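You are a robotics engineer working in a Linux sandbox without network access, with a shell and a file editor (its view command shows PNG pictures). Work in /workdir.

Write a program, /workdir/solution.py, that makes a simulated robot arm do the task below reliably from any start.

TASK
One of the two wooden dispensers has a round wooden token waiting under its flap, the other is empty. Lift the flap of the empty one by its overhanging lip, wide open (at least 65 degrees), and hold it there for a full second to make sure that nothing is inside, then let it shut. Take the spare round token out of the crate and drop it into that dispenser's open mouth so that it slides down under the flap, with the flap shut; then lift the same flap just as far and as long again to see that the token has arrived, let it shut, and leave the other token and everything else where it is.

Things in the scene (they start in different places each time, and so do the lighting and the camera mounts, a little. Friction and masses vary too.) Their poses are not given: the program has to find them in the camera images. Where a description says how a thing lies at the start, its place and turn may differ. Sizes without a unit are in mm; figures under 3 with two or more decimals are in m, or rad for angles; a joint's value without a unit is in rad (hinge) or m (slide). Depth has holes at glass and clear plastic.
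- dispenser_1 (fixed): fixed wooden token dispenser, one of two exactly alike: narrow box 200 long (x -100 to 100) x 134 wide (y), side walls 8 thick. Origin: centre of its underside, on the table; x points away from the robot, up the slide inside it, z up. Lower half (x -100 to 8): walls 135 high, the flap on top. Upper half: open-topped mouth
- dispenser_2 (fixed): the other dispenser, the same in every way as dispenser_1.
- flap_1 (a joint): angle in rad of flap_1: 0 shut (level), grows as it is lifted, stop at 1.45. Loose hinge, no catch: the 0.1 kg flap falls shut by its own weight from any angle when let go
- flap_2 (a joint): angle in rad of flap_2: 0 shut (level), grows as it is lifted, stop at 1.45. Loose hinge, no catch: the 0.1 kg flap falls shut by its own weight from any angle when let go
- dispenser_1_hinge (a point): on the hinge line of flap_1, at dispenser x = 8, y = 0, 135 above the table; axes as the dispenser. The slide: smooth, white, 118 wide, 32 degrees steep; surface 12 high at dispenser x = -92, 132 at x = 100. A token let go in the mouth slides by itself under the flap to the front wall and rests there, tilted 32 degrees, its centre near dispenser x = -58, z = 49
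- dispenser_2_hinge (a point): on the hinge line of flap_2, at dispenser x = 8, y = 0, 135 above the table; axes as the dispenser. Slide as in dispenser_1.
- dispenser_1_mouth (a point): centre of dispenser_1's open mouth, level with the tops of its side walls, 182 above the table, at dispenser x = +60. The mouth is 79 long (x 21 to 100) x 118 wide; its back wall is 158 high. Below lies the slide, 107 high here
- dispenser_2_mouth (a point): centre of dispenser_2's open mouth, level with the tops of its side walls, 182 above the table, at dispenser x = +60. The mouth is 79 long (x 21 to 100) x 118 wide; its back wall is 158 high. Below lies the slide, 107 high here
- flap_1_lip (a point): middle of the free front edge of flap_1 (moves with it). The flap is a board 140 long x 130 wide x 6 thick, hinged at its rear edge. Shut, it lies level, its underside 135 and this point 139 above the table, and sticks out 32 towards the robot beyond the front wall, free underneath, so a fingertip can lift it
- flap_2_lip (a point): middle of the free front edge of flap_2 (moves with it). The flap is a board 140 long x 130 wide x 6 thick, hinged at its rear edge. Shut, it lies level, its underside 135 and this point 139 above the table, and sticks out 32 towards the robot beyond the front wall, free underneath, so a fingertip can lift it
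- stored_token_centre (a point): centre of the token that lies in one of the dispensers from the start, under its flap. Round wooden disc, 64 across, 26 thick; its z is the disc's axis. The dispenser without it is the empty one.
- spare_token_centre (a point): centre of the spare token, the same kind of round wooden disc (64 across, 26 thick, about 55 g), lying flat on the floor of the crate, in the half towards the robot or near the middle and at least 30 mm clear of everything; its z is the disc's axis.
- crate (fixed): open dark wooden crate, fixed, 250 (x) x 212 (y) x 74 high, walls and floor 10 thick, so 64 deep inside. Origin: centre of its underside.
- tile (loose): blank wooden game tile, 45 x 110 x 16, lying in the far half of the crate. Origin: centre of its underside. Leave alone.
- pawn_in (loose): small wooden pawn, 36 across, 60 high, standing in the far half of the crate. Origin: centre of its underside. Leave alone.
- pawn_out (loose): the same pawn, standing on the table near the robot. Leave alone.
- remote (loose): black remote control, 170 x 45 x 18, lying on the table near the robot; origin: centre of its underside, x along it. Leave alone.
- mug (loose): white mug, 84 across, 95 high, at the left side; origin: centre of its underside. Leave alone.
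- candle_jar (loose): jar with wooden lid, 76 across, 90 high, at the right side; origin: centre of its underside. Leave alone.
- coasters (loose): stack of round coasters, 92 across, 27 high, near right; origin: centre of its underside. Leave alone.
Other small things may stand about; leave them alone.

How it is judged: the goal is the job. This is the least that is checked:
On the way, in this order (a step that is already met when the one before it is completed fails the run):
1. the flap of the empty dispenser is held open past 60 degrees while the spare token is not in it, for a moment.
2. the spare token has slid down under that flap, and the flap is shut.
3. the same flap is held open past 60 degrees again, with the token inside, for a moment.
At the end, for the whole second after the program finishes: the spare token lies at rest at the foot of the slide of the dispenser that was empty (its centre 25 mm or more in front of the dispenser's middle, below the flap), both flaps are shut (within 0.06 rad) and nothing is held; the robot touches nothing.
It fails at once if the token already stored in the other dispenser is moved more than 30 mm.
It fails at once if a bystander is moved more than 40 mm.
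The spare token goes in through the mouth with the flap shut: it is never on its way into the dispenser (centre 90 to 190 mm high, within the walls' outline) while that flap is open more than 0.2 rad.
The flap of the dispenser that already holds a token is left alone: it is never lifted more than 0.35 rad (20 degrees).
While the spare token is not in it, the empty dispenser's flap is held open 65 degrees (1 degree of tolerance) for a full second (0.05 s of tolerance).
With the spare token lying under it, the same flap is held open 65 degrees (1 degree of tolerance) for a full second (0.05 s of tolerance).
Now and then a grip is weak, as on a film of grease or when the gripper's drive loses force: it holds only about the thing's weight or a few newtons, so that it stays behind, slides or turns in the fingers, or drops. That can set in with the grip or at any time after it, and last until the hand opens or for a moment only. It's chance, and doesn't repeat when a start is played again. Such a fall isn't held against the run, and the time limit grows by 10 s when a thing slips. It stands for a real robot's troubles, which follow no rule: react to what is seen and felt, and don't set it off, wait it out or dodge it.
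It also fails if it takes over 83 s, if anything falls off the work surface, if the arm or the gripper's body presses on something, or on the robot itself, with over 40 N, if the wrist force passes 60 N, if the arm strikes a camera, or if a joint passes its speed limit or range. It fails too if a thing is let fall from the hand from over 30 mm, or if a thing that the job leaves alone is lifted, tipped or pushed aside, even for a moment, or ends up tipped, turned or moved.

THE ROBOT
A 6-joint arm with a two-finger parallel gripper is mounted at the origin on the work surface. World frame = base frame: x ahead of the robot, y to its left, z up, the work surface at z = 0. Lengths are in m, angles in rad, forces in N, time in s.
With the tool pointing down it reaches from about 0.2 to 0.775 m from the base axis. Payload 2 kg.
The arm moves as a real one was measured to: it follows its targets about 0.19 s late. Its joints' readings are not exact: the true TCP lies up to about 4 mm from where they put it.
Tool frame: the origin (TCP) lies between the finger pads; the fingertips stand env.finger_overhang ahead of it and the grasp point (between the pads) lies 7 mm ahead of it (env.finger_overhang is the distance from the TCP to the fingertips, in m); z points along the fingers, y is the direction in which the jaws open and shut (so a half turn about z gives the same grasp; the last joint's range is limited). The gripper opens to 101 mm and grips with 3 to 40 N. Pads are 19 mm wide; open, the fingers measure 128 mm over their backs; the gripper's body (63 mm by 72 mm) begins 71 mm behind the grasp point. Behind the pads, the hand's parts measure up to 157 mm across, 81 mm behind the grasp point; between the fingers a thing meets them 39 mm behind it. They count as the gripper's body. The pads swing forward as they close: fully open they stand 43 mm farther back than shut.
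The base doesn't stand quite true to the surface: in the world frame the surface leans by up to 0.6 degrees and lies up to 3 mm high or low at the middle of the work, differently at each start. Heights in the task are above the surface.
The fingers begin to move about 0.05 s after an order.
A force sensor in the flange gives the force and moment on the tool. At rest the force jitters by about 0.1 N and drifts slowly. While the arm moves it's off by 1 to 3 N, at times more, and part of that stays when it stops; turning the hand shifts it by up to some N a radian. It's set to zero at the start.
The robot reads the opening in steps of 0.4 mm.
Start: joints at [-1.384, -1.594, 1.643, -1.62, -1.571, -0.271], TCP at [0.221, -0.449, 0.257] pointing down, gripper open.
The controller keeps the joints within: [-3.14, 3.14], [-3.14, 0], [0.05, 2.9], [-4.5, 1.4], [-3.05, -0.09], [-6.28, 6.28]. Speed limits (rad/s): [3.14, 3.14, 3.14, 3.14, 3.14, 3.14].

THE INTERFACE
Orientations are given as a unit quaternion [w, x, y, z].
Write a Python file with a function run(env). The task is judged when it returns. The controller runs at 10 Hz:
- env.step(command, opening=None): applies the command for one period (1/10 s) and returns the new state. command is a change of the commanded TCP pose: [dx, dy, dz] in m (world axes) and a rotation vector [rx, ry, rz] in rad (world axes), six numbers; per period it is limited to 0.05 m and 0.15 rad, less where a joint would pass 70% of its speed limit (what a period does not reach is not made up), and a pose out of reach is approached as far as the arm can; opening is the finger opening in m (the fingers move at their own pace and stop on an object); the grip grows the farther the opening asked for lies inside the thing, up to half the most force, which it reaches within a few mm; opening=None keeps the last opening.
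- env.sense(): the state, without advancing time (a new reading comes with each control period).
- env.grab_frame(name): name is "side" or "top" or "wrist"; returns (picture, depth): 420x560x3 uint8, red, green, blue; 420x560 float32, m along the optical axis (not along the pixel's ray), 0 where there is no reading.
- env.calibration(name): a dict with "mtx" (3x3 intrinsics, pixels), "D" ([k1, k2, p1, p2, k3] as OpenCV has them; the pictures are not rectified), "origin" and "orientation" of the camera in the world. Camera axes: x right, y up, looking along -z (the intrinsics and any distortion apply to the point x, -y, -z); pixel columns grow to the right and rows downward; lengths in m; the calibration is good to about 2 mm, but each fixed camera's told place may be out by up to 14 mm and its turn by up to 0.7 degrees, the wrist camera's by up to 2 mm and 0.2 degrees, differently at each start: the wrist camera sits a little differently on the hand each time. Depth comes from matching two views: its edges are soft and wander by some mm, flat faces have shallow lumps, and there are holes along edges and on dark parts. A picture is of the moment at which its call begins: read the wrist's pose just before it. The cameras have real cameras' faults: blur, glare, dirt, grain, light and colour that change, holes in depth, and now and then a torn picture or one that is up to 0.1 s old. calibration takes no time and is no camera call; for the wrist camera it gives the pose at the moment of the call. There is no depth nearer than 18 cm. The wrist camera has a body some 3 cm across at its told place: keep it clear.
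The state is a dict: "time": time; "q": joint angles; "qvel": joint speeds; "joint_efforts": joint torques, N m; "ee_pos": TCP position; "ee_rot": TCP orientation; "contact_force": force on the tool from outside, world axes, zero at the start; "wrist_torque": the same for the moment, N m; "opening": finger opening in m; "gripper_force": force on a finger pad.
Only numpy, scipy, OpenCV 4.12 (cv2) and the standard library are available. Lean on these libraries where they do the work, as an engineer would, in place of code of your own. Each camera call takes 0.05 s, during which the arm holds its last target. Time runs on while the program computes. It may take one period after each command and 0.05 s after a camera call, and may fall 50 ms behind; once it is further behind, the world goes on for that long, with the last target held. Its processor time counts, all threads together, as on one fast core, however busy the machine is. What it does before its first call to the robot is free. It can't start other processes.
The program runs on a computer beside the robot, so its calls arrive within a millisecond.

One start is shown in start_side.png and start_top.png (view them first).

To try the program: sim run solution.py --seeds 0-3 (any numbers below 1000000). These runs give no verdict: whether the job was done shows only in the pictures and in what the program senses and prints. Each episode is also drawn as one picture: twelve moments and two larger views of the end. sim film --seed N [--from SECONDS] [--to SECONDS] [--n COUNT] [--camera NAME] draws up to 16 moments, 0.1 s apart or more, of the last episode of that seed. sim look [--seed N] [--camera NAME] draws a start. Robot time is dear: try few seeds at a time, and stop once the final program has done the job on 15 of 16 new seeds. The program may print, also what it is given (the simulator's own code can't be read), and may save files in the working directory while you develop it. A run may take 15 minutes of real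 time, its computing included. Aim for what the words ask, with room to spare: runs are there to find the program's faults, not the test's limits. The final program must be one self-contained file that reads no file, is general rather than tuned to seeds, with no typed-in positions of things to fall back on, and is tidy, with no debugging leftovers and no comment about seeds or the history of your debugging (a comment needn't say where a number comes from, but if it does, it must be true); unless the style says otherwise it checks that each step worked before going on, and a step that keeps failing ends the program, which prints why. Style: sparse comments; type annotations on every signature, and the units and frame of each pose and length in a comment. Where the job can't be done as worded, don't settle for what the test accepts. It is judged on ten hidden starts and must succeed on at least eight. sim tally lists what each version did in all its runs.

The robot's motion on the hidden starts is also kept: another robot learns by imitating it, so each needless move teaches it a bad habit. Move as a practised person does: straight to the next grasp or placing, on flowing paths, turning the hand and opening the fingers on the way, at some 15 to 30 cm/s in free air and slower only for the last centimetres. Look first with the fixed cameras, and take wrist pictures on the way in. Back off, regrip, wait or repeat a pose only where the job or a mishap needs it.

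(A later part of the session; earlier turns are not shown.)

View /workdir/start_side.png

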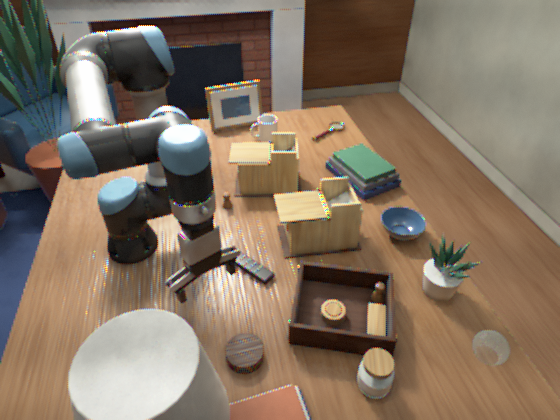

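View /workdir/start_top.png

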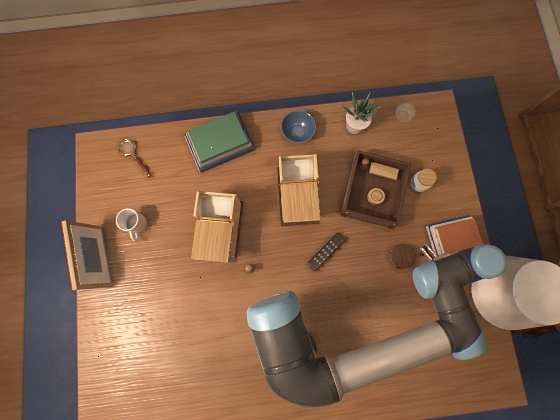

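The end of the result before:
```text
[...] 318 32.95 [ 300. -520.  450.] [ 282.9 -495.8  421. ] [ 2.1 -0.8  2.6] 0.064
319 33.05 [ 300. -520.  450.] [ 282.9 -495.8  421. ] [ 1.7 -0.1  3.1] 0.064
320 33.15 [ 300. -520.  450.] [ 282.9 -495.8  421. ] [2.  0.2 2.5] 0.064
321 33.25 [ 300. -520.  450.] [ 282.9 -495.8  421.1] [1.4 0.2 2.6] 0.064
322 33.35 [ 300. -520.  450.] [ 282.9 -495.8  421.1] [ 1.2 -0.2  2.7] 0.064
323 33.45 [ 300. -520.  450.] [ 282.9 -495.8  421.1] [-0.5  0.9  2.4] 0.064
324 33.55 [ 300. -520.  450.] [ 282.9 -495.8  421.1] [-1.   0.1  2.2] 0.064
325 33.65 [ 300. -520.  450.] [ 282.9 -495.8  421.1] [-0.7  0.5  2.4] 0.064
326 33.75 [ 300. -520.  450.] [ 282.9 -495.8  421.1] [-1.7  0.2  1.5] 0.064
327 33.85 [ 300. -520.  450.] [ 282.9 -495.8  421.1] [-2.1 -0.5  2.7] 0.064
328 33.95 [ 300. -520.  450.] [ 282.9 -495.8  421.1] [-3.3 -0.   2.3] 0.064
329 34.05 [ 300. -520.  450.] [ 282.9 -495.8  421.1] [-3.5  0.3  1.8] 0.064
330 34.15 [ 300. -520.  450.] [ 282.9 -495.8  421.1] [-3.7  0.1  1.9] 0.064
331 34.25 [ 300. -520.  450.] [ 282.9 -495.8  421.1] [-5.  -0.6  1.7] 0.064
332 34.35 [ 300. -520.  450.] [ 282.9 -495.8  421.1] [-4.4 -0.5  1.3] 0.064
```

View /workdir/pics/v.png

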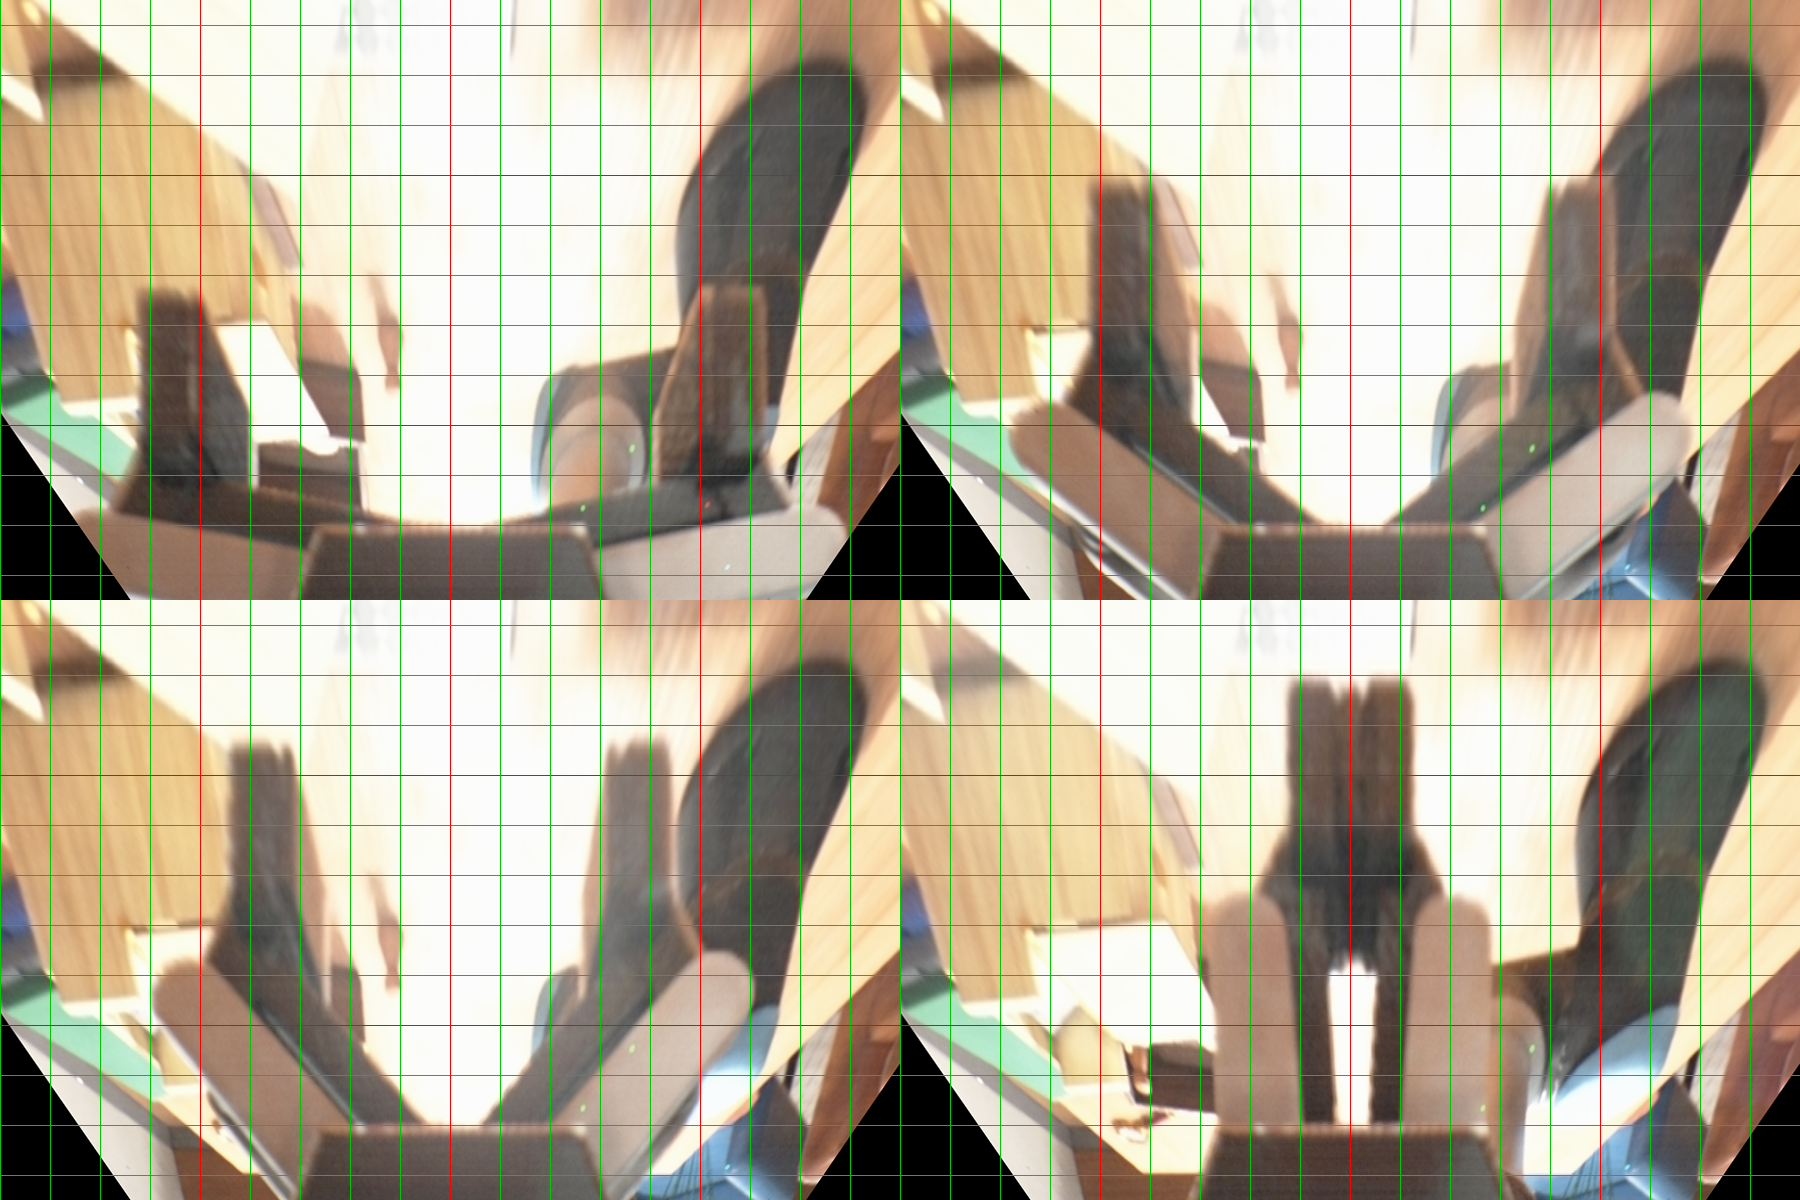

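```bash
cd /workdir; cat > solution.py <<'E'
"""Restock the empty token dispenser, looking under its flap before and after.

Lengths are in m, angles in rad, forces in N, times in s.
World frame: the robot's base. Dispenser frame: origin in the middle of its underside,
x up the slide, z up. Tool frame: origin at the TCP, z along the fingers, y across the jaws.
A hand pose is [x, y, z, yaw, tilt]: the TCP in the world frame, the heading of the hand's
camera side, and how far the fingers swing from straight down towards that heading.
"""
from __future__ import annotations

from collections.abc import Callable
from dataclasses import dataclass, field
from typing import Any

import cv2
import numpy as np
from scipy.optimize import least_squares
from scipy.spatial.transform import Rotation

Array = np.ndarray

PERIOD = 0.1
TRIES = 3
FAST, BRISK, SLOW = 0.26, 0.16, 0.06  # m/s
TURN_RATE = 0.9  # rad/s
BUMP = 12.0  # N

# Token and crate, m.
TOKEN_RADIUS, TOKEN_THICKNESS = 0.032, 0.026
CRATE_HALF, CRATE_WALL = np.array([0.125, 0.106]), 0.010

# Dispenser, m in the dispenser frame; pairs are (x, z).
HINGE = np.array([0.008, 0.135])
FLAP_LENGTH, FLAP_TOP = 0.140, 0.142
SLIDE_FOOT, SLIDE_SLOPE = np.array([-0.092, 0.012]), 0.625
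SLIDE_NORMAL = np.array([-SLIDE_SLOPE, 0.0, 1.0]) / np.hypot(SLIDE_SLOPE, 1.0)
# Faces used for fitting: outward normal, a corner on the face, the opposite corner.
FACES = np.array([
    [(0, 0, 1), (-0.132, -0.065, FLAP_TOP), (0.0, 0.065, FLAP_TOP)],
    [SLIDE_NORMAL, (0.0, -0.059, 0.0695), (0.100, 0.059, 0.132)],
    [(-1, 0, 0), (-0.132, -0.065, 0.136), (-0.132, 0.065, FLAP_TOP)],
    [(0, 1, 0), (-0.132, 0.065, 0.136), (0.0, 0.065, FLAP_TOP)],
    [(0, -1, 0), (-0.132, -0.065, 0.136), (0.0, -0.065, FLAP_TOP)],
    [(0, 1, 0), (-0.100, 0.067, 0.080), (0.100, 0.067, 0.135)],
    [(0, -1, 0), (-0.100, -0.067, 0.080), (0.100, -0.067, 0.135)],
    [(0, -1, 0), (0.013, 0.059, 0.080), (0.100, 0.059, 0.182)],
    [(0, 1, 0), (0.013, -0.059, 0.080), (0.100, -0.059, 0.182)],
    [(-1, 0, 0), (0.100, -0.059, 0.132), (0.100, 0.059, 0.158)],
    [(1, 0, 0), (0.108, -0.067, 0.080), (0.108, 0.067, 0.158)],
])

# Hand, m in the tool frame.
CAMERA = np.array([0.086, 0.004, -0.151])
PAD_HALF_WIDTH = 0.0095
OPEN_FLAP, OPEN_GRASP, OPEN_GRIP, OPEN_RELEASE = 0.050, 0.080, 0.054, 0.074  # jaw openings, m

# The job's poses; lengths in m in the dispenser frame.
PEEK_CAMERA, PEEK_TILT = (0.210, 0.0, 0.320), np.radians(-12)
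FLAP_TILT, FLAP_OPEN = np.radians(35), np.radians(74)
FLAP_HOLD = 1.1  # s
HOOK = 0.022  # how far the fingertips reach past the lip
GRIP_DEPTH = 0.0155  # fingertips below the token's top face
RELEASE = (0.0625, 0.1315)  # (x, z) of the middle of the token's underside
TRAVEL_HEIGHT = 0.215  # fingertips

# Height map of the work area, m in the world frame.
CELL = 0.004
GRID = np.stack(np.meshgrid(np.arange(0.1, 0.95, CELL), np.arange(-0.7, 0.7, CELL), indexing="ij"), -1)


class Failure(Exception):
    """The job cannot go on."""


class Mishap(Exception):
    """A step went wrong and may be tried again."""


class Bump(Mishap):
    """The hand met something."""


class Dropped(Mishap):
    """The token is not between the fingers."""


def from_quat(wxyz: Array) -> Rotation:
    return Rotation.from_quat(wxyz, scalar_first=True)


def hand_rotation(yaw: float, tilt: float) -> Rotation:
    return Rotation.from_euler("ZYX", [yaw, -tilt, np.pi])


def hand_pose(point: Array, yaw: float, tilt: float, on_hand: Array | tuple) -> Array:
    """The hand pose that puts on_hand (m, tool frame) at point (m, world frame)."""
    return np.r_[point - hand_rotation(yaw, tilt).apply(on_hand), yaw, tilt]


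def tip_reach(opening: float) -> float:
    """Tool z of the fingertips, m: they ride on 55 mm links and draw back as the jaws open."""
    return float(np.sqrt(0.055**2 - (opening / 2 + 0.0034) ** 2) - 0.033)


def to_local(points: Array, pose: Array) -> Array:
    """World points (m) in the frame of pose = [x, y, z, yaw] (world frame)."""
    return (points - pose[:3]) @ Rotation.from_euler("z", pose[3]).as_matrix()


def box_distance(points: Array, low: Array, high: Array) -> Array:
    return np.linalg.norm(points - np.clip(points, low, high), axis=-1)


@dataclass
class View:
    """A depth picture as per-pixel points (m) and normals in the world frame."""

    points: Array
    normals: Array
    valid: Array
    solid: Array  # valid, and not a stray reading on a depth edge


class Camera:
    def __init__(self, env: Any, name: str, stride: int) -> None:
        self.env, self.name, self.stride = env, name, stride
        lens = env.calibration(name)
        pixels = np.stack(np.meshgrid(np.arange(0.0, 560, stride), np.arange(0.0, 420, stride)), -1)
        xy = cv2.undistortPoints(pixels.reshape(-1, 1, 2), lens["mtx"], lens["D"]).reshape(pixels.shape)
        self.rays = np.dstack([xy[..., 0], -xy[..., 1], -np.ones(xy.shape[:2])]).astype(np.float32)

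    def look(self) -> View:
        mount = self.env.calibration(self.name)
        raw = self.env.grab_frame(self.name)[1]
        depth = np.ascontiguousarray(cv2.medianBlur(raw, 3)[::self.stride, ::self.stride])
        to_world = np.c_[from_quat(mount["orientation"]).as_matrix(), mount["origin"]]
        points = cv2.transform(self.rays * depth[..., None], to_world)
        normals = np.cross(cv2.Sobel(points, -1, 0, 1, ksize=5), cv2.Sobel(points, -1, 1, 0, ksize=5))
        normals /= np.linalg.norm(normals, axis=-1, keepdims=True) + 1e-12
        step = cv2.morphologyEx(depth, cv2.MORPH_GRADIENT, np.ones((3, 3)))
        return View(points, normals, depth > 0, (depth > 0) & (step < 0.06 * depth))


def grow(mask: Array, size: int) -> Array:
    return cv2.dilate(mask.astype(np.uint8), np.ones((size, size), np.uint8)) > 0


def height_map(points: Array) -> Array:
    """The highest z (m) of the world points in each cell of GRID; -1 where there is none."""
    cells = np.round((points[:, :2] - GRID[0, 0]) / CELL).astype(int)
    inside = ((cells >= 0) & (cells < GRID.shape[:2])).all(1)
    heights = np.full(GRID.shape[:2], -1.0, np.float32)
    np.maximum.at(heights, tuple(cells[inside].T), points[inside, 2])
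    return heights


def survey(top: Camera) -> Array:
    """Heights (m) above the table in each cell of GRID, as the top camera sees them."""
    maps = []
    for _ in range(3):
        view = top.look()
        heights = height_map(view.points[view.valid])
        maps.append(np.where(heights > -1, heights, cv2.dilate(heights, np.ones((3, 3)))))
    heights = np.median(maps, axis=0)
    basis = np.dstack([GRID, np.ones(heights.shape)])
    table = np.median(heights[np.abs(heights) < 0.05])
    for band in (0.02, 0.01, 0.006):
        bare = np.abs(heights - table) < band
        table = basis @ np.linalg.lstsq(basis[bare], heights[bare], rcond=None)[0]
    return np.maximum(heights - table, 0.0).astype(np.float32)


def match_rectangle(mask: Array, half: Array, inner: float, outer: float) -> tuple[Array, Array]:
    """Per cell, the best match (up to 1) and yaw (world) of a rectangle whose half sizes are half (m).

    The mask should be set within inner (m) inside the outline, and clear within outer (m) of that band.
    """
    offsets = np.stack(np.meshgrid(*[np.arange(-48, 49) * CELL] * 2, [0.0], indexing="ij"), -1)[:, :, 0]
    yaws = np.radians(np.arange(-75, 76, 3))
    scores = []
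    for yaw in yaws:
        depth = (half - np.abs(to_local(offsets, np.array([0, 0, 0, yaw]))[..., :2])).min(-1)
        band = (depth > 0) & (depth < inner)
        beside = (depth > -outer) & (depth < inner + outer) & ~band
        kernel = (band / band.sum() - beside / beside.sum()).astype(np.float32)
        scores.append(cv2.filter2D(mask.astype(np.float32), -1, kernel, borderType=cv2.BORDER_CONSTANT))
    return np.max(scores, axis=0), yaws[np.argmax(scores, axis=0)]


def best_cell(score: Array, least: float, what: str) -> tuple[int, int]:
    cell = np.unravel_index(np.argmax(score), score.shape)
    if score[cell] < least:
        raise Failure(f"the top camera does not show {what}")
    return cell


def find_dispensers(heights: Array) -> list[Array]:
    """Both dispensers' [x, y, z, yaw], world frame."""
    score, yaws = match_rectangle((heights > 0.08) & (heights < 0.21), np.array([0.122, 0.070]), 0.1, 0.016)
    poses = []
    for _ in range(2):
        cell = best_cell(score, 0.55, "two dispensers")
        yaw = yaws[cell]
        # The lip puts the outline's middle 12 mm in front of the origin.
        poses.append(np.r_[GRID[cell] + 0.012 * np.array([np.cos(yaw), np.sin(yaw)]), 0.0, yaw])
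        score[np.linalg.norm(GRID - GRID[cell], axis=-1) < 0.12] = 0
    return poses


def find_spare_token(heights: Array) -> Array:
    """The centre of the token in the crate, m in the world frame."""
    score, yaws = match_rectangle((heights > 0.045) & (heights < 0.095), CRATE_HALF + 0.002, 0.014, 0.02)
    cell = best_cell(score, 0.35, "the crate")
    in_crate = to_local(np.dstack([GRID, heights]), np.r_[GRID[cell], 0.0, yaws[cell]])
    inside = (np.abs(in_crate[..., :2]) < CRATE_HALF - CRATE_WALL - TOKEN_RADIUS).all(-1)
    radius = np.hypot(*np.mgrid[-13:14, -13:14]) * CELL
    disc, ring = radius < TOKEN_RADIUS, (radius > TOKEN_RADIUS) & (radius < 0.048)
    relief = np.minimum(heights, CRATE_WALL + TOKEN_THICKNESS + 0.004)
    rise = cv2.filter2D(relief, -1, disc / disc.sum() - ring / ring.sum())
    cell = best_cell(rise * inside, TOKEN_THICKNESS / 2, "a token in the crate")
    return np.r_[GRID[cell], CRATE_WALL + TOKEN_THICKNESS / 2]


def flap_outline(view: View, local: Array, top: float) -> tuple[Array, Array]:
    """Points (m) and outward normals, world frame, where a level face at dispenser z = top (m) ends."""
    level = view.valid & (np.abs(local[..., 2] - top) < 0.004) & (local[..., 0] < -0.015)
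    edge = level & grow(~level, 3) & grow(view.valid & (local[..., 2] < top - 0.02), 5)
    weight = level.astype(np.float32)
    inner = cv2.blur(view.points * weight[..., None], (9, 9))[edge] / cv2.blur(weight, (9, 9))[edge, None]
    outward = (view.points[edge] - inner) * [1, 1, 0]
    outward /= np.linalg.norm(outward, axis=1, keepdims=True) + 1e-9
    # Depth stops about a millimetre short of an edge.
    return view.points[edge] + 0.001 * outward, outward


def fit_dispenser(view: View, guess: Array) -> Array | None:
    """Point-to-plane fit of [x, y, z, yaw] (world frame); None if the view does not pin it down."""
    local = to_local(view.points, guess)
    near = view.solid & (np.abs(local - [-0.012, 0, 0.135]) < [0.16, 0.11, 0.06]).all(-1)
    level = near & (view.normals[..., 2] > 0.95)
    flap = level & (np.abs(local - [-0.06, 0, FLAP_TOP]) < [0.06, 0.06, 0.025]).all(-1)
    if near.sum() < 500:
        return None
    points, normals = [], []
    for mask, most in ((level, 200), (near & ~level, 700)):
        every = mask.sum() // most + 1
        points.append(view.points[mask][::every])
        normals.append(view.normals[mask][::every])
    if flap.sum() > 200:
        outline, outward = flap_outline(view, local, np.median(local[flap, 2]))
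        points.append(outline)
        normals.append(outward)
    points, normals = np.vstack(points), np.vstack(normals)

    pose = guess.copy()
    for gate in (0.04, 0.03, 0.015, 0.008, 0.004, 0.003):
        local = to_local(points, pose)
        plane = local @ FACES[:, 0].T - (FACES[:, 0] * FACES[:, 1]).sum(1)
        distance = np.maximum(box_distance(local[:, None], FACES[:, 1], FACES[:, 2]), np.abs(plane))
        distance[to_local(normals, pose * [0, 0, 0, 1]) @ FACES[:, 0].T < 0.92] = np.inf
        used = distance.min(1) < gate
        face = distance[used].argmin(1)
        normal = FACES[face, 0]
        jacobian = np.c_[normal, np.cross(local[used], normal)[:, 2]]
        information = jacobian.T @ jacobian + np.diag([1, 1, 1, 0.01])
        change = np.linalg.solve(information, jacobian.T @ plane[used, face])
        pose += np.r_[Rotation.from_euler("z", pose[3]).apply(change[:3]), change[3]]
    pinned = (np.diag(np.linalg.inv(information)) < [1 / 25, 1 / 25, 1 / 25, 12]).all()
    return pose if pinned else None


@dataclass
class Estimate:
    """A quantity followed over wrist pictures; the median outvotes a late or torn one."""

    value: Array
    fits: list[Array] = field(default_factory=list)

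    def add(self, fit: Array | None) -> None:
        if fit is not None:
            self.fits = [*self.fits[-4:], fit]
            self.value = np.median(self.fits + [self.value] * (len(self.fits) == 2), axis=0)

    def sure(self) -> bool:
        return sum(np.linalg.norm((fit - self.value)[:3]) < 0.003 for fit in self.fits) >= 2


class Dispenser(Estimate):
    """value is [x, y, z, yaw] in the world frame."""

    def hand(self, point: Array | tuple, tilt: float, on_hand: Array | tuple) -> Array:
        """The hand pose that puts on_hand (m, tool frame) at point (m, dispenser frame)."""
        world = self.value[:3] + Rotation.from_euler("z", self.value[3]).apply(point)
        return hand_pose(world, self.value[3], tilt, on_hand)

    def peek_pose(self) -> Array:
        return self.hand(PEEK_CAMERA, PEEK_TILT, CAMERA)

    def finger_pose(self, x: float, z: float) -> Array:
        """The hand pose with the fingertips' upper edge at (x, z), m in the dispenser frame."""
        return self.hand((x, 0, z), FLAP_TILT, (PAD_HALF_WIDTH, 0, tip_reach(OPEN_FLAP)))

    def flap_pose(self, angle: float) -> Array:
        """The hand pose that holds the flap at angle: the lip rides on the fingers, then their tips push."""
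        lip = HINGE + FLAP_LENGTH * np.array([-np.cos(angle), np.sin(angle)])
        slope = max(angle, np.pi / 2 - FLAP_TILT)
        return self.finger_pose(*(lip + HOOK * np.array([np.cos(slope), -np.sin(slope)])))


def holds_token(view: View, pose: Array) -> bool | None:
    """Whether a token lies at the foot of the dispenser at pose (world frame); None if the view can't tell."""
    x, y, z = to_local(view.points[view.solid], pose).T
    above_slide = (z - SLIDE_FOOT[1] - SLIDE_SLOPE * (x - SLIDE_FOOT[0])) * SLIDE_NORMAL[2]
    raised = (x > -0.085) & (x < -0.022) & (np.abs(y) < 0.05) & (above_slide > 0.008) & (above_slide < 0.032)
    bare = (x > -0.075) & (x < -0.040) & (np.abs(above_slide) < 0.005)
    # A token always covers the middle of the slide.
    clear = np.histogram(y[bare], bins=4, range=(-0.02, 0.02))[0].min() >= 3
    token = raised.sum() >= 60
    return None if clear == token else bool(token)


def flap_is_shut(view: View, pose: Array) -> bool:
    local = to_local(view.points[view.solid], pose)
    front = (np.abs(local - [-0.105, 0, 0.2]) < [0.02, 0.055, 0.075]).all(1)
    return bool(front.sum() > 200 and abs(np.median(local[front, 2]) - FLAP_TOP) < 0.004)


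def fit_token(points: Array, guess: Array) -> Array | None:
    """The token's [centre (m), axis], world frame, fitted to its points; None if they aren't the token."""
    if len(points) < 150:
        return None
    points = points[::len(points) // 400 + 1].astype(float)

    def surface_distance(token: Array) -> Array:
        offset = points - token[:3]
        along = offset @ token[3:] / np.linalg.norm(token[3:])
        across = np.sqrt(np.maximum((offset**2).sum(1) - along**2, 0))
        out = np.c_[across - TOKEN_RADIUS, np.abs(along) - TOKEN_THICKNESS / 2]
        return np.linalg.norm(np.maximum(out, 0), axis=1) + np.minimum(out.max(1), 0)

    fit = least_squares(surface_distance, guess, loss="soft_l1", f_scale=0.001,
                        x_scale=[0.03, 0.03, 0.03, 1, 1, 1], max_nfev=20)
    axis = fit.x[3:] / np.linalg.norm(fit.x[3:])
    spread = np.linalg.svd(points - points.mean(0), compute_uv=False) / np.sqrt(len(points))
    if np.mean(np.abs(fit.fun) < 0.002) < 0.8 or spread[0] < 0.4 * TOKEN_RADIUS:
        return None
    return np.r_[fit.x[:3], np.copysign(1, axis[2]) * axis]


def refit_token(view: View, guess: Array) -> Array | None:
    """As fit_token, for a token within some 15 mm of guess."""
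    points = view.points[view.solid]
    points = points[np.linalg.norm(points - guess[:3], axis=1) < 0.055]
    along = (points - guess[:3]) @ guess[3:]
    middle = np.linalg.norm(np.cross(points - guess[:3], guess[3:]), axis=1) < 0.015
    if middle.sum() < 20:
        return None
    face = np.median(along[middle])
    points = points[(along < face + 0.004) & (along > face - 0.008)]
    centre = np.median(points, axis=0) - guess[3:] * TOKEN_THICKNESS / 2
    return fit_token(points[np.linalg.norm(points - centre, axis=1) < 0.045], np.r_[centre, guess[3:]])


def grasp_pose(token: Array, yaw: float, tilt: float) -> Array:
    """The hand pose that holds the token ([centre (m), axis], world frame) by the upper part of its rim."""
    ahead = tip_reach(2 * TOKEN_RADIUS) - GRIP_DEPTH + TOKEN_THICKNESS / 2
    return hand_pose(token[:3], yaw, tilt, (0, 0, ahead))


def clearance(pose: Array, obstacles: Array) -> float:
    """The least gap (m) between the world points and the open hand coming in along its fingers to pose."""
    local = hand_rotation(*pose[3:]).inv().apply(obstacles - pose[:3])
    local[:, 1] = np.abs(local[:, 1])
    jaw, tip = OPEN_GRASP / 2, tip_reach(2 * TOKEN_RADIUS)
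    boxes = np.array([
        [(-0.010, TOKEN_RADIUS, -1), (0.010, jaw + 0.0135, tip)],  # fingers
        [(-0.011, 0, -1), (0.011, jaw + 0.028, tip - 0.048)],  # knuckles
        [(-0.032, 0, -1), (0.032, 0.040, -0.064)],  # body
        [(0, 0, -1), CAMERA + 0.02],
    ])
    return float(box_distance(local[:, None], boxes[:, 0], boxes[:, 1]).min(initial=1.0))


def choose_grasp(token: Array, obstacles: Array, yaw: float) -> tuple[float, float]:
    """The hand's yaw and tilt for the token: with room for the fingers, and near the given yaw."""
    obstacles = obstacles[np.linalg.norm(obstacles[:, :2] - token[:2], axis=1) < 0.14]
    own = np.linalg.norm(obstacles[:, :2] - token[:2], axis=1) < TOKEN_RADIUS + 0.012
    obstacles = obstacles[~own & (obstacles[:, 2] > token[2] + 0.004)]
    options = [(yaw + turn, 0.0) for turn in np.radians(np.arange(-90, 91, 5))]

    def merit(option: tuple[float, float]) -> float:
        room = clearance(grasp_pose(token, *option), obstacles)
        return min(room, 0.012) - 0.005 * abs(option[0] - yaw)

    return max(options, key=merit)


@dataclass
class Waypoint:
    """A hand pose, and how the leg that leads to it is run."""

    pose: Array
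    speed: float  # m/s
    blend: float  # s taken to round the corner at the pose, or to stop there
    opening: float | None = None  # m
    watch: Callable[[], None] | None = None  # called at each step of the leg
    guard: float = 2 * BUMP  # N


def eased_ramp(times: Array, blend: float) -> Array:
    """max(times, 0) with its corner rounded over blend seconds."""
    part = np.clip(times / blend + 0.5, 0, 1)
    return blend * (part**3 - part**4 / 2) + np.maximum(times - blend / 2, 0)


class Arm:
    def __init__(self, env: Any) -> None:
        self.env = env
        self.state = env.sense()
        self.target = self.pose()

    def pose(self) -> Array:
        yaw, pitch, _ = from_quat(self.state["ee_rot"]).as_euler("ZYX")
        return np.r_[self.state["ee_pos"], yaw, -pitch]

    def step(self, target: Array | None = None, opening: float | None = None) -> None:
        target = self.target if target is None else target
        turn = hand_rotation(*target[3:]) * hand_rotation(*self.target[3:]).inv()
        self.state = self.env.step(np.r_[target[:3] - self.target[:3], turn.as_rotvec()], opening)
        self.target = target

    def settle(self, within: float) -> None:
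        """Wait for the TCP to come within a distance (m) of its target."""
        for _ in range(10):
            if np.linalg.norm(self.state["ee_pos"] - self.target[:3]) < within:
                return
            self.step()
        self.target = self.pose()
        raise Mishap("the arm did not reach its target")

    def follow(self, route: Callable[[], list[Waypoint]]) -> None:
        """Run through the waypoints without stopping. The route is read again at each step,
        so that it bends to what the cameras find on the way."""
        legs = route()
        poses = np.array([self.target] + [leg.pose for leg in legs])
        moves = np.diff(poses, axis=0)
        durations = np.max([np.linalg.norm(moves[:, :3], axis=1) / [leg.speed for leg in legs],
                            np.linalg.norm(moves[:, 3:], axis=1) / TURN_RATE,
                            np.full(len(legs), PERIOD)], axis=0)
        blends = [0.4] + [leg.blend for leg in legs]
        corners = blends[0] / 2 + np.r_[0, np.cumsum(durations)]
        times = np.arange(PERIOD, corners[-1] + blends[-1] / 2 + PERIOD / 2, PERIOD)
        ramps = np.array([eased_ramp(times - corner, blend) for corner, blend in zip(corners, blends)])
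        progress = np.clip(-np.diff(ramps, axis=0).T / durations, 0, 1)
        progress[-1] = 1
        force = self.state["contact_force"]
        for time, done in zip(times, progress):
            leg = legs[min(np.searchsorted(corners[1:], time), len(legs) - 1)]
            poses[1:] += 0.4 * (np.array([waypoint.pose for waypoint in route()]) - poses[1:])
            self.step(poses[0] + done @ np.diff(poses, axis=0), leg.opening)
            if np.linalg.norm(self.state["contact_force"] - force) > leg.guard:
                self.step(self.pose())
                raise Bump("the hand met something")
            # The sensor's zero wanders as the hand turns.
            force = 0.8 * force + 0.2 * self.state["contact_force"]
            if leg.watch:
                leg.watch()


class Job:
    def __init__(self, env: Any) -> None:
        self.arm = Arm(env)
        self.top, self.wrist = Camera(env, "top", 1), Camera(env, "wrist", 2)
        self.heights = survey(self.top)
        self.mapped = find_dispensers(self.heights)
        self.mapped_token = find_spare_token(self.heights)
        self.dispensers = [Dispenser(pose.copy()) for pose in self.mapped]
        self.token = Estimate(np.r_[self.mapped_token, 0, 0, 1])
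        self.map_error = np.zeros(3)  # m, world frame: wrist camera's positions less the top camera's
        self.last_picture = -np.inf

    def glance(self, at: Array, within: float) -> View | None:
        """A wrist picture, if one is due and the TCP is horizontally within a distance (m) of at (world)."""
        state = self.arm.state
        if state["time"] - self.last_picture < 1.8 * PERIOD or np.hypot(*(state["ee_pos"] - at[:3])[:2]) > within:
            return None
        self.last_picture = state["time"]
        return self.wrist.look()

    def track(self, dispenser: Dispenser) -> None:
        view = self.glance(dispenser.value, 0.23)
        if view:
            dispenser.add(fit_dispenser(view, dispenser.value))

    def register(self, index: int) -> None:
        self.map_error = (self.dispensers[index].value - self.mapped[index])[:3]

    def find_empty(self) -> int:
        index = int(np.argmin([d.value[1] for d in self.dispensers]))
        d = self.dispensers[index]
        self.arm.follow(lambda: [Waypoint(d.peek_pose(), FAST, 0.9, watch=lambda: self.track(d))])
        votes = []
        for _ in range(5):
            view = self.wrist.look()
            fit = fit_dispenser(view, d.value)
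            d.add(fit)
            votes.append(None if fit is None else holds_token(view, fit))
            if len(votes) > 1 and votes[-1] == votes[-2] is not None:
                break
        else:
            raise Failure("cannot see")
        self.register(index)
        self.dispensers[1 - index].value[:3] += self.map_error
        return 1 - index if votes[-1] else index

    def lift_flap(self, d: Dispenser, lead: list[Waypoint]) -> bool | None:
        def track() -> None:
            self.track(d)

        self.arm.follow(lambda: [
            *lead,
            Waypoint(d.finger_pose(-0.160, TRAVEL_HEIGHT), FAST, 0.8, OPEN_FLAP, track),
            Waypoint(d.finger_pose(-0.150, 0.108), BRISK, 0.4, OPEN_FLAP, track),
            Waypoint(d.finger_pose(-0.119, 0.102), 0.09, 0.3, guard=BUMP),
            Waypoint(d.flap_pose(0.05), SLOW, 0.3, guard=BUMP),
            *[Waypoint(d.flap_pose(a), BRISK, 0.3, guard=BUMP) for a in np.linspace(0, FLAP_OPEN, 6)[1:]]])
        self.arm.settle(0.006)
        until = self.arm.state["time"] + FLAP_HOLD
        self.arm.step()
        votes = [holds_token(self.wrist.look(), d.value) for _ in range(3)]
        print("flap", votes, d.value, d.sure())
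        while self.arm.state["time"] < until:
            self.arm.step()
        return votes[0]

    def lower_flap(self, d: Dispenser) -> list[Waypoint]:
        return [*[Waypoint(d.flap_pose(a), BRISK, 0.3, guard=BUMP) for a in np.linspace(FLAP_OPEN, 0, 6)[1:-1]],
                Waypoint(d.flap_pose(0.1), BRISK, 0.3, guard=BUMP),
                Waypoint(d.finger_pose(-0.121, 0.106), 0.08, 0.3, guard=BUMP),
                Waypoint(d.finger_pose(-0.160, 0.115), BRISK, 0.4)]

    def run(self) -> None:
        index = self.find_empty()
        d = self.dispensers[index]
        self.lift_flap(d, [])
        self.register(index)
        self.token.value[:3] += self.map_error
        obstacles = np.dstack([GRID, self.heights]).reshape(-1, 3) + self.map_error
        yaw, tilt = choose_grasp(self.token.value, obstacles, d.value[3])

        def grasp() -> Array:
            return grasp_pose(self.token.value, yaw, tilt)

        def above(pose: Array, z: float) -> Array:
            return np.r_[pose[:2], z, pose[3:]]

        def track() -> None:
            view = self.glance(self.token.value, 0.15)
            if view:
                self.token.add(refit_token(view, self.token.value))

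        self.arm.follow(lambda: [
            *self.lower_flap(d),
            Waypoint(d.finger_pose(-0.165, TRAVEL_HEIGHT), FAST, 0.6),
            Waypoint(above(grasp(), TRAVEL_HEIGHT), FAST, 0.7, OPEN_GRASP, track),
            Waypoint(grasp() + [0, 0, 0.03, 0, 0], 0.2, 0.4, OPEN_GRASP, track),
            Waypoint(grasp(), 0.08, 0.3, guard=BUMP)])
        self.arm.settle(0.003)
        for _ in range(4):
            self.arm.step(opening=OPEN_GRIP)
            print(self.arm.state["opening"], self.arm.state["gripper_force"])
        start = self.arm.target

        def release() -> Array:
            underside = tip_reach(2 * TOKEN_RADIUS) - GRIP_DEPTH + TOKEN_THICKNESS
            return d.hand((RELEASE[0], 0, RELEASE[1]), 0, (0, 0, underside))

        self.arm.follow(lambda: [
            Waypoint(above(start, TRAVEL_HEIGHT + 0.02), FAST, 0.8),
            Waypoint(above(release(), TRAVEL_HEIGHT + 0.02), FAST, 0.6, watch=lambda: self.track(d)),
            Waypoint(release() + [0, 0, 0.035, 0, 0], BRISK, 0.3, watch=lambda: self.track(d)),
            Waypoint(release(), SLOW, 0.3, guard=BUMP)])
        self.arm.settle(0.0015)
        self.wrist.look()
        for _ in range(2):
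            self.arm.step(opening=OPEN_RELEASE)
        self.lift_flap(d, [Waypoint(above(release(), TRAVEL_HEIGHT), BRISK, 0.5)])
        self.arm.follow(lambda: [*self.lower_flap(d), Waypoint(d.finger_pose(-0.175, 0.18), BRISK, 0.4)])
        self.arm.settle(0.003)
        print(flap_is_shut(self.wrist.look(), d.value))


def run(env: Any) -> None:
    try:
        Job(env).run()
    except Failure as failure:
        print(f"Stopped: {failure}")
E
cat > dev/t1.py <<'E'
import sys,time; sys.path[:0]=['.','dev']
import numpy as np, pickle, solution as S
np.set_printoptions(precision=4,suppress=True)
class Env:
    def __init__(s): s.f={}
    def calibration(s,n): return s.c[n]
    def grab_frame(s,n): return s.f[n].pop(0)
if __name__=='__main__':
  for k in range(8):
    o=pickle.load(open(f'data/start_{k}.pkl','rb')); e=Env(); e.c={'top':o['top_cal']}; e.f={'top':o['top']}
    t=time.process_time(); H=S.survey(S.Camera(e,'top',1)); t1=time.process_time(); D=S.find_dispensers(H); T=S.find_spare_token(H); t2=time.process_time()
    ob=np.dstack([S.GRID,H]).reshape(-1,3)
    print(k,D,T,np.degrees(S.choose_grasp(np.r_[T,0,0,1],ob,0)),round(t1-t,2),round(t2-t1,2),round(time.process_time()-t2,3))
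    if k==0: D0=sorted(D,key=lambda d:d[1]); T0=T
  log,shots=pickle.load(open('data/explore.pkl','rb'))
  rng=np.random.default_rng(0)
  for tag,cam,st,c,im,d in shots[1:11]:
    e=Env(); e.c={'wrist':c}; e.f={'wrist':[(im,d)]}; C=S.Camera(e,'wrist',2); t=time.process_time(); v=C.look(); t1=time.process_time()
    f=S.fit_dispenser(v,D0[int(tag[0])]); t2=time.process_time()
    errs=[]
    for i in range(20):
        g=S.fit_dispenser(v,f+rng.uniform(-1,1,4)*[.028,.028,.01,.06]); errs.append(np.nan if g is None else np.abs(g-f)[:3].max())
    print(tag,f,S.holds_token(v,f),S.flap_is_shut(v,f),S.refit_token(v,np.r_[T0,0,0,1]),round(t1-t,3),round(t2-t1,3),np.max(errs).round(4))
  print([round(S.tip_reach(o),4) for o in (0,.05,.064,.08,.1006)])
E
OMP_NUM_THREADS=1 OPENBLAS_NUM_THREADS=1 python3 dev/t1.py
```

```text
0 [array([ 0.4897, -0.2991,  0.    , -0.6283]), array([ 0.612 , -0.0074,  0.    ,  0.0524])] [0.544 0.244 0.023] [30.  0.] 0.12 0.36 0.005
1 [array([ 0.5432, -0.0317,  0.    ,  0.3665]), array([ 0.536, -0.264,  0.   ,  0.   ])] [0.528 0.292 0.023] [-45.   0.] 0.09 0.35 0.005
2 [array([ 0.6197, -0.0265,  0.    , -0.2094]), array([ 0.5197,  0.1855,  0.    , -0.2094])] [ 0.572 -0.316  0.023] [-20.   0.] 0.08 0.33 0.005
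3 [array([ 0.5999, -0.2259,  0.    , -0.1571]), array([ 0.5717, -0.0065,  0.    , -0.2094])] [0.504 0.264 0.023] [30.  0.] 0.08 0.34 0.005
4 [array([ 0.6077,  0.2735,  0.    , -0.2094]), array([ 0.5677,  0.0895,  0.    , -0.2094])] [ 0.532 -0.216  0.023] [30.  0.] 0.08 0.33 0.005
5 [array([ 0.5559,  0.0821,  0.    , -0.1571]), array([0.4879, 0.3259, 0.    , 0.1571])] [ 0.54  -0.28   0.023] [25.  0.] 0.08 0.35 0.005
6 [array([ 0.5197, -0.3225,  0.    , -0.2094]), array([ 0.5519,  0.2547,  0.    , -0.1047])] [ 0.512 -0.04   0.023] [0. 0.] 0.08 0.35 0.005
7 [array([0.5999, 0.0453, 0.    , 0.1047]), array([ 0.564 , -0.3594,  0.    ,  0.0524])] [0.576 0.3   0.023] [5. 0.] 0.09 0.35 0.006
0p52 [ 0.478  -0.2974  0.0019 -0.6303] None False None 0.003 0.012 0.0001
0p45 [ 0.4779 -0.2975  0.0017 -0.6308] True False None 0.002 0.01 0.0001
0p41 [ 0.4778 -0.2975  0.0014 -0.6313] True False None 0.002 0.009 0.0001
0mid [ 0.4789 -0.2976  0.0026 -0.6301] None True None 0.002 0.009 0.0002
0front [ 0.4784 -0.2969  0.0028 -0.6303] None True None 0.002 0.009 0.0
1p52 [ 0.6008 -0.0053  0.0037  0.106 ] False False [ 0.5324  0.2399  0.0289  0.0027 -0.0123  0.9999] 0.002 0.008 0.0002
1p45 [ 0.6008 -0.0052  0.0034  0.1045] False False [ 0.5317  0.2399  0.0289  0.0006 -0.0135  0.9999] 0.002 0.008 0.0001
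1p41 [ 0.6006 -0.0051  0.0031  0.1027] None False [ 0.5318  0.2403  0.0288 -0.      0.0004  1.    ] 0.002 0.009 0.0001
1mid [ 0.601  -0.0049  0.004   0.1055] None True [ 0.5327  0.2407  0.029  -0.0005 -0.0196  0.9998] 0.002 0.009 0.0001
1front [ 0.6001 -0.0047  0.0039  0.1072] None True [ 0.5311  0.2405  0.0283 -0.0011 -0.0164  0.9999] 0.002 0.009 0.0
[0.0219, 0.0141, 0.0091, 0.0008, -0.0211]
```

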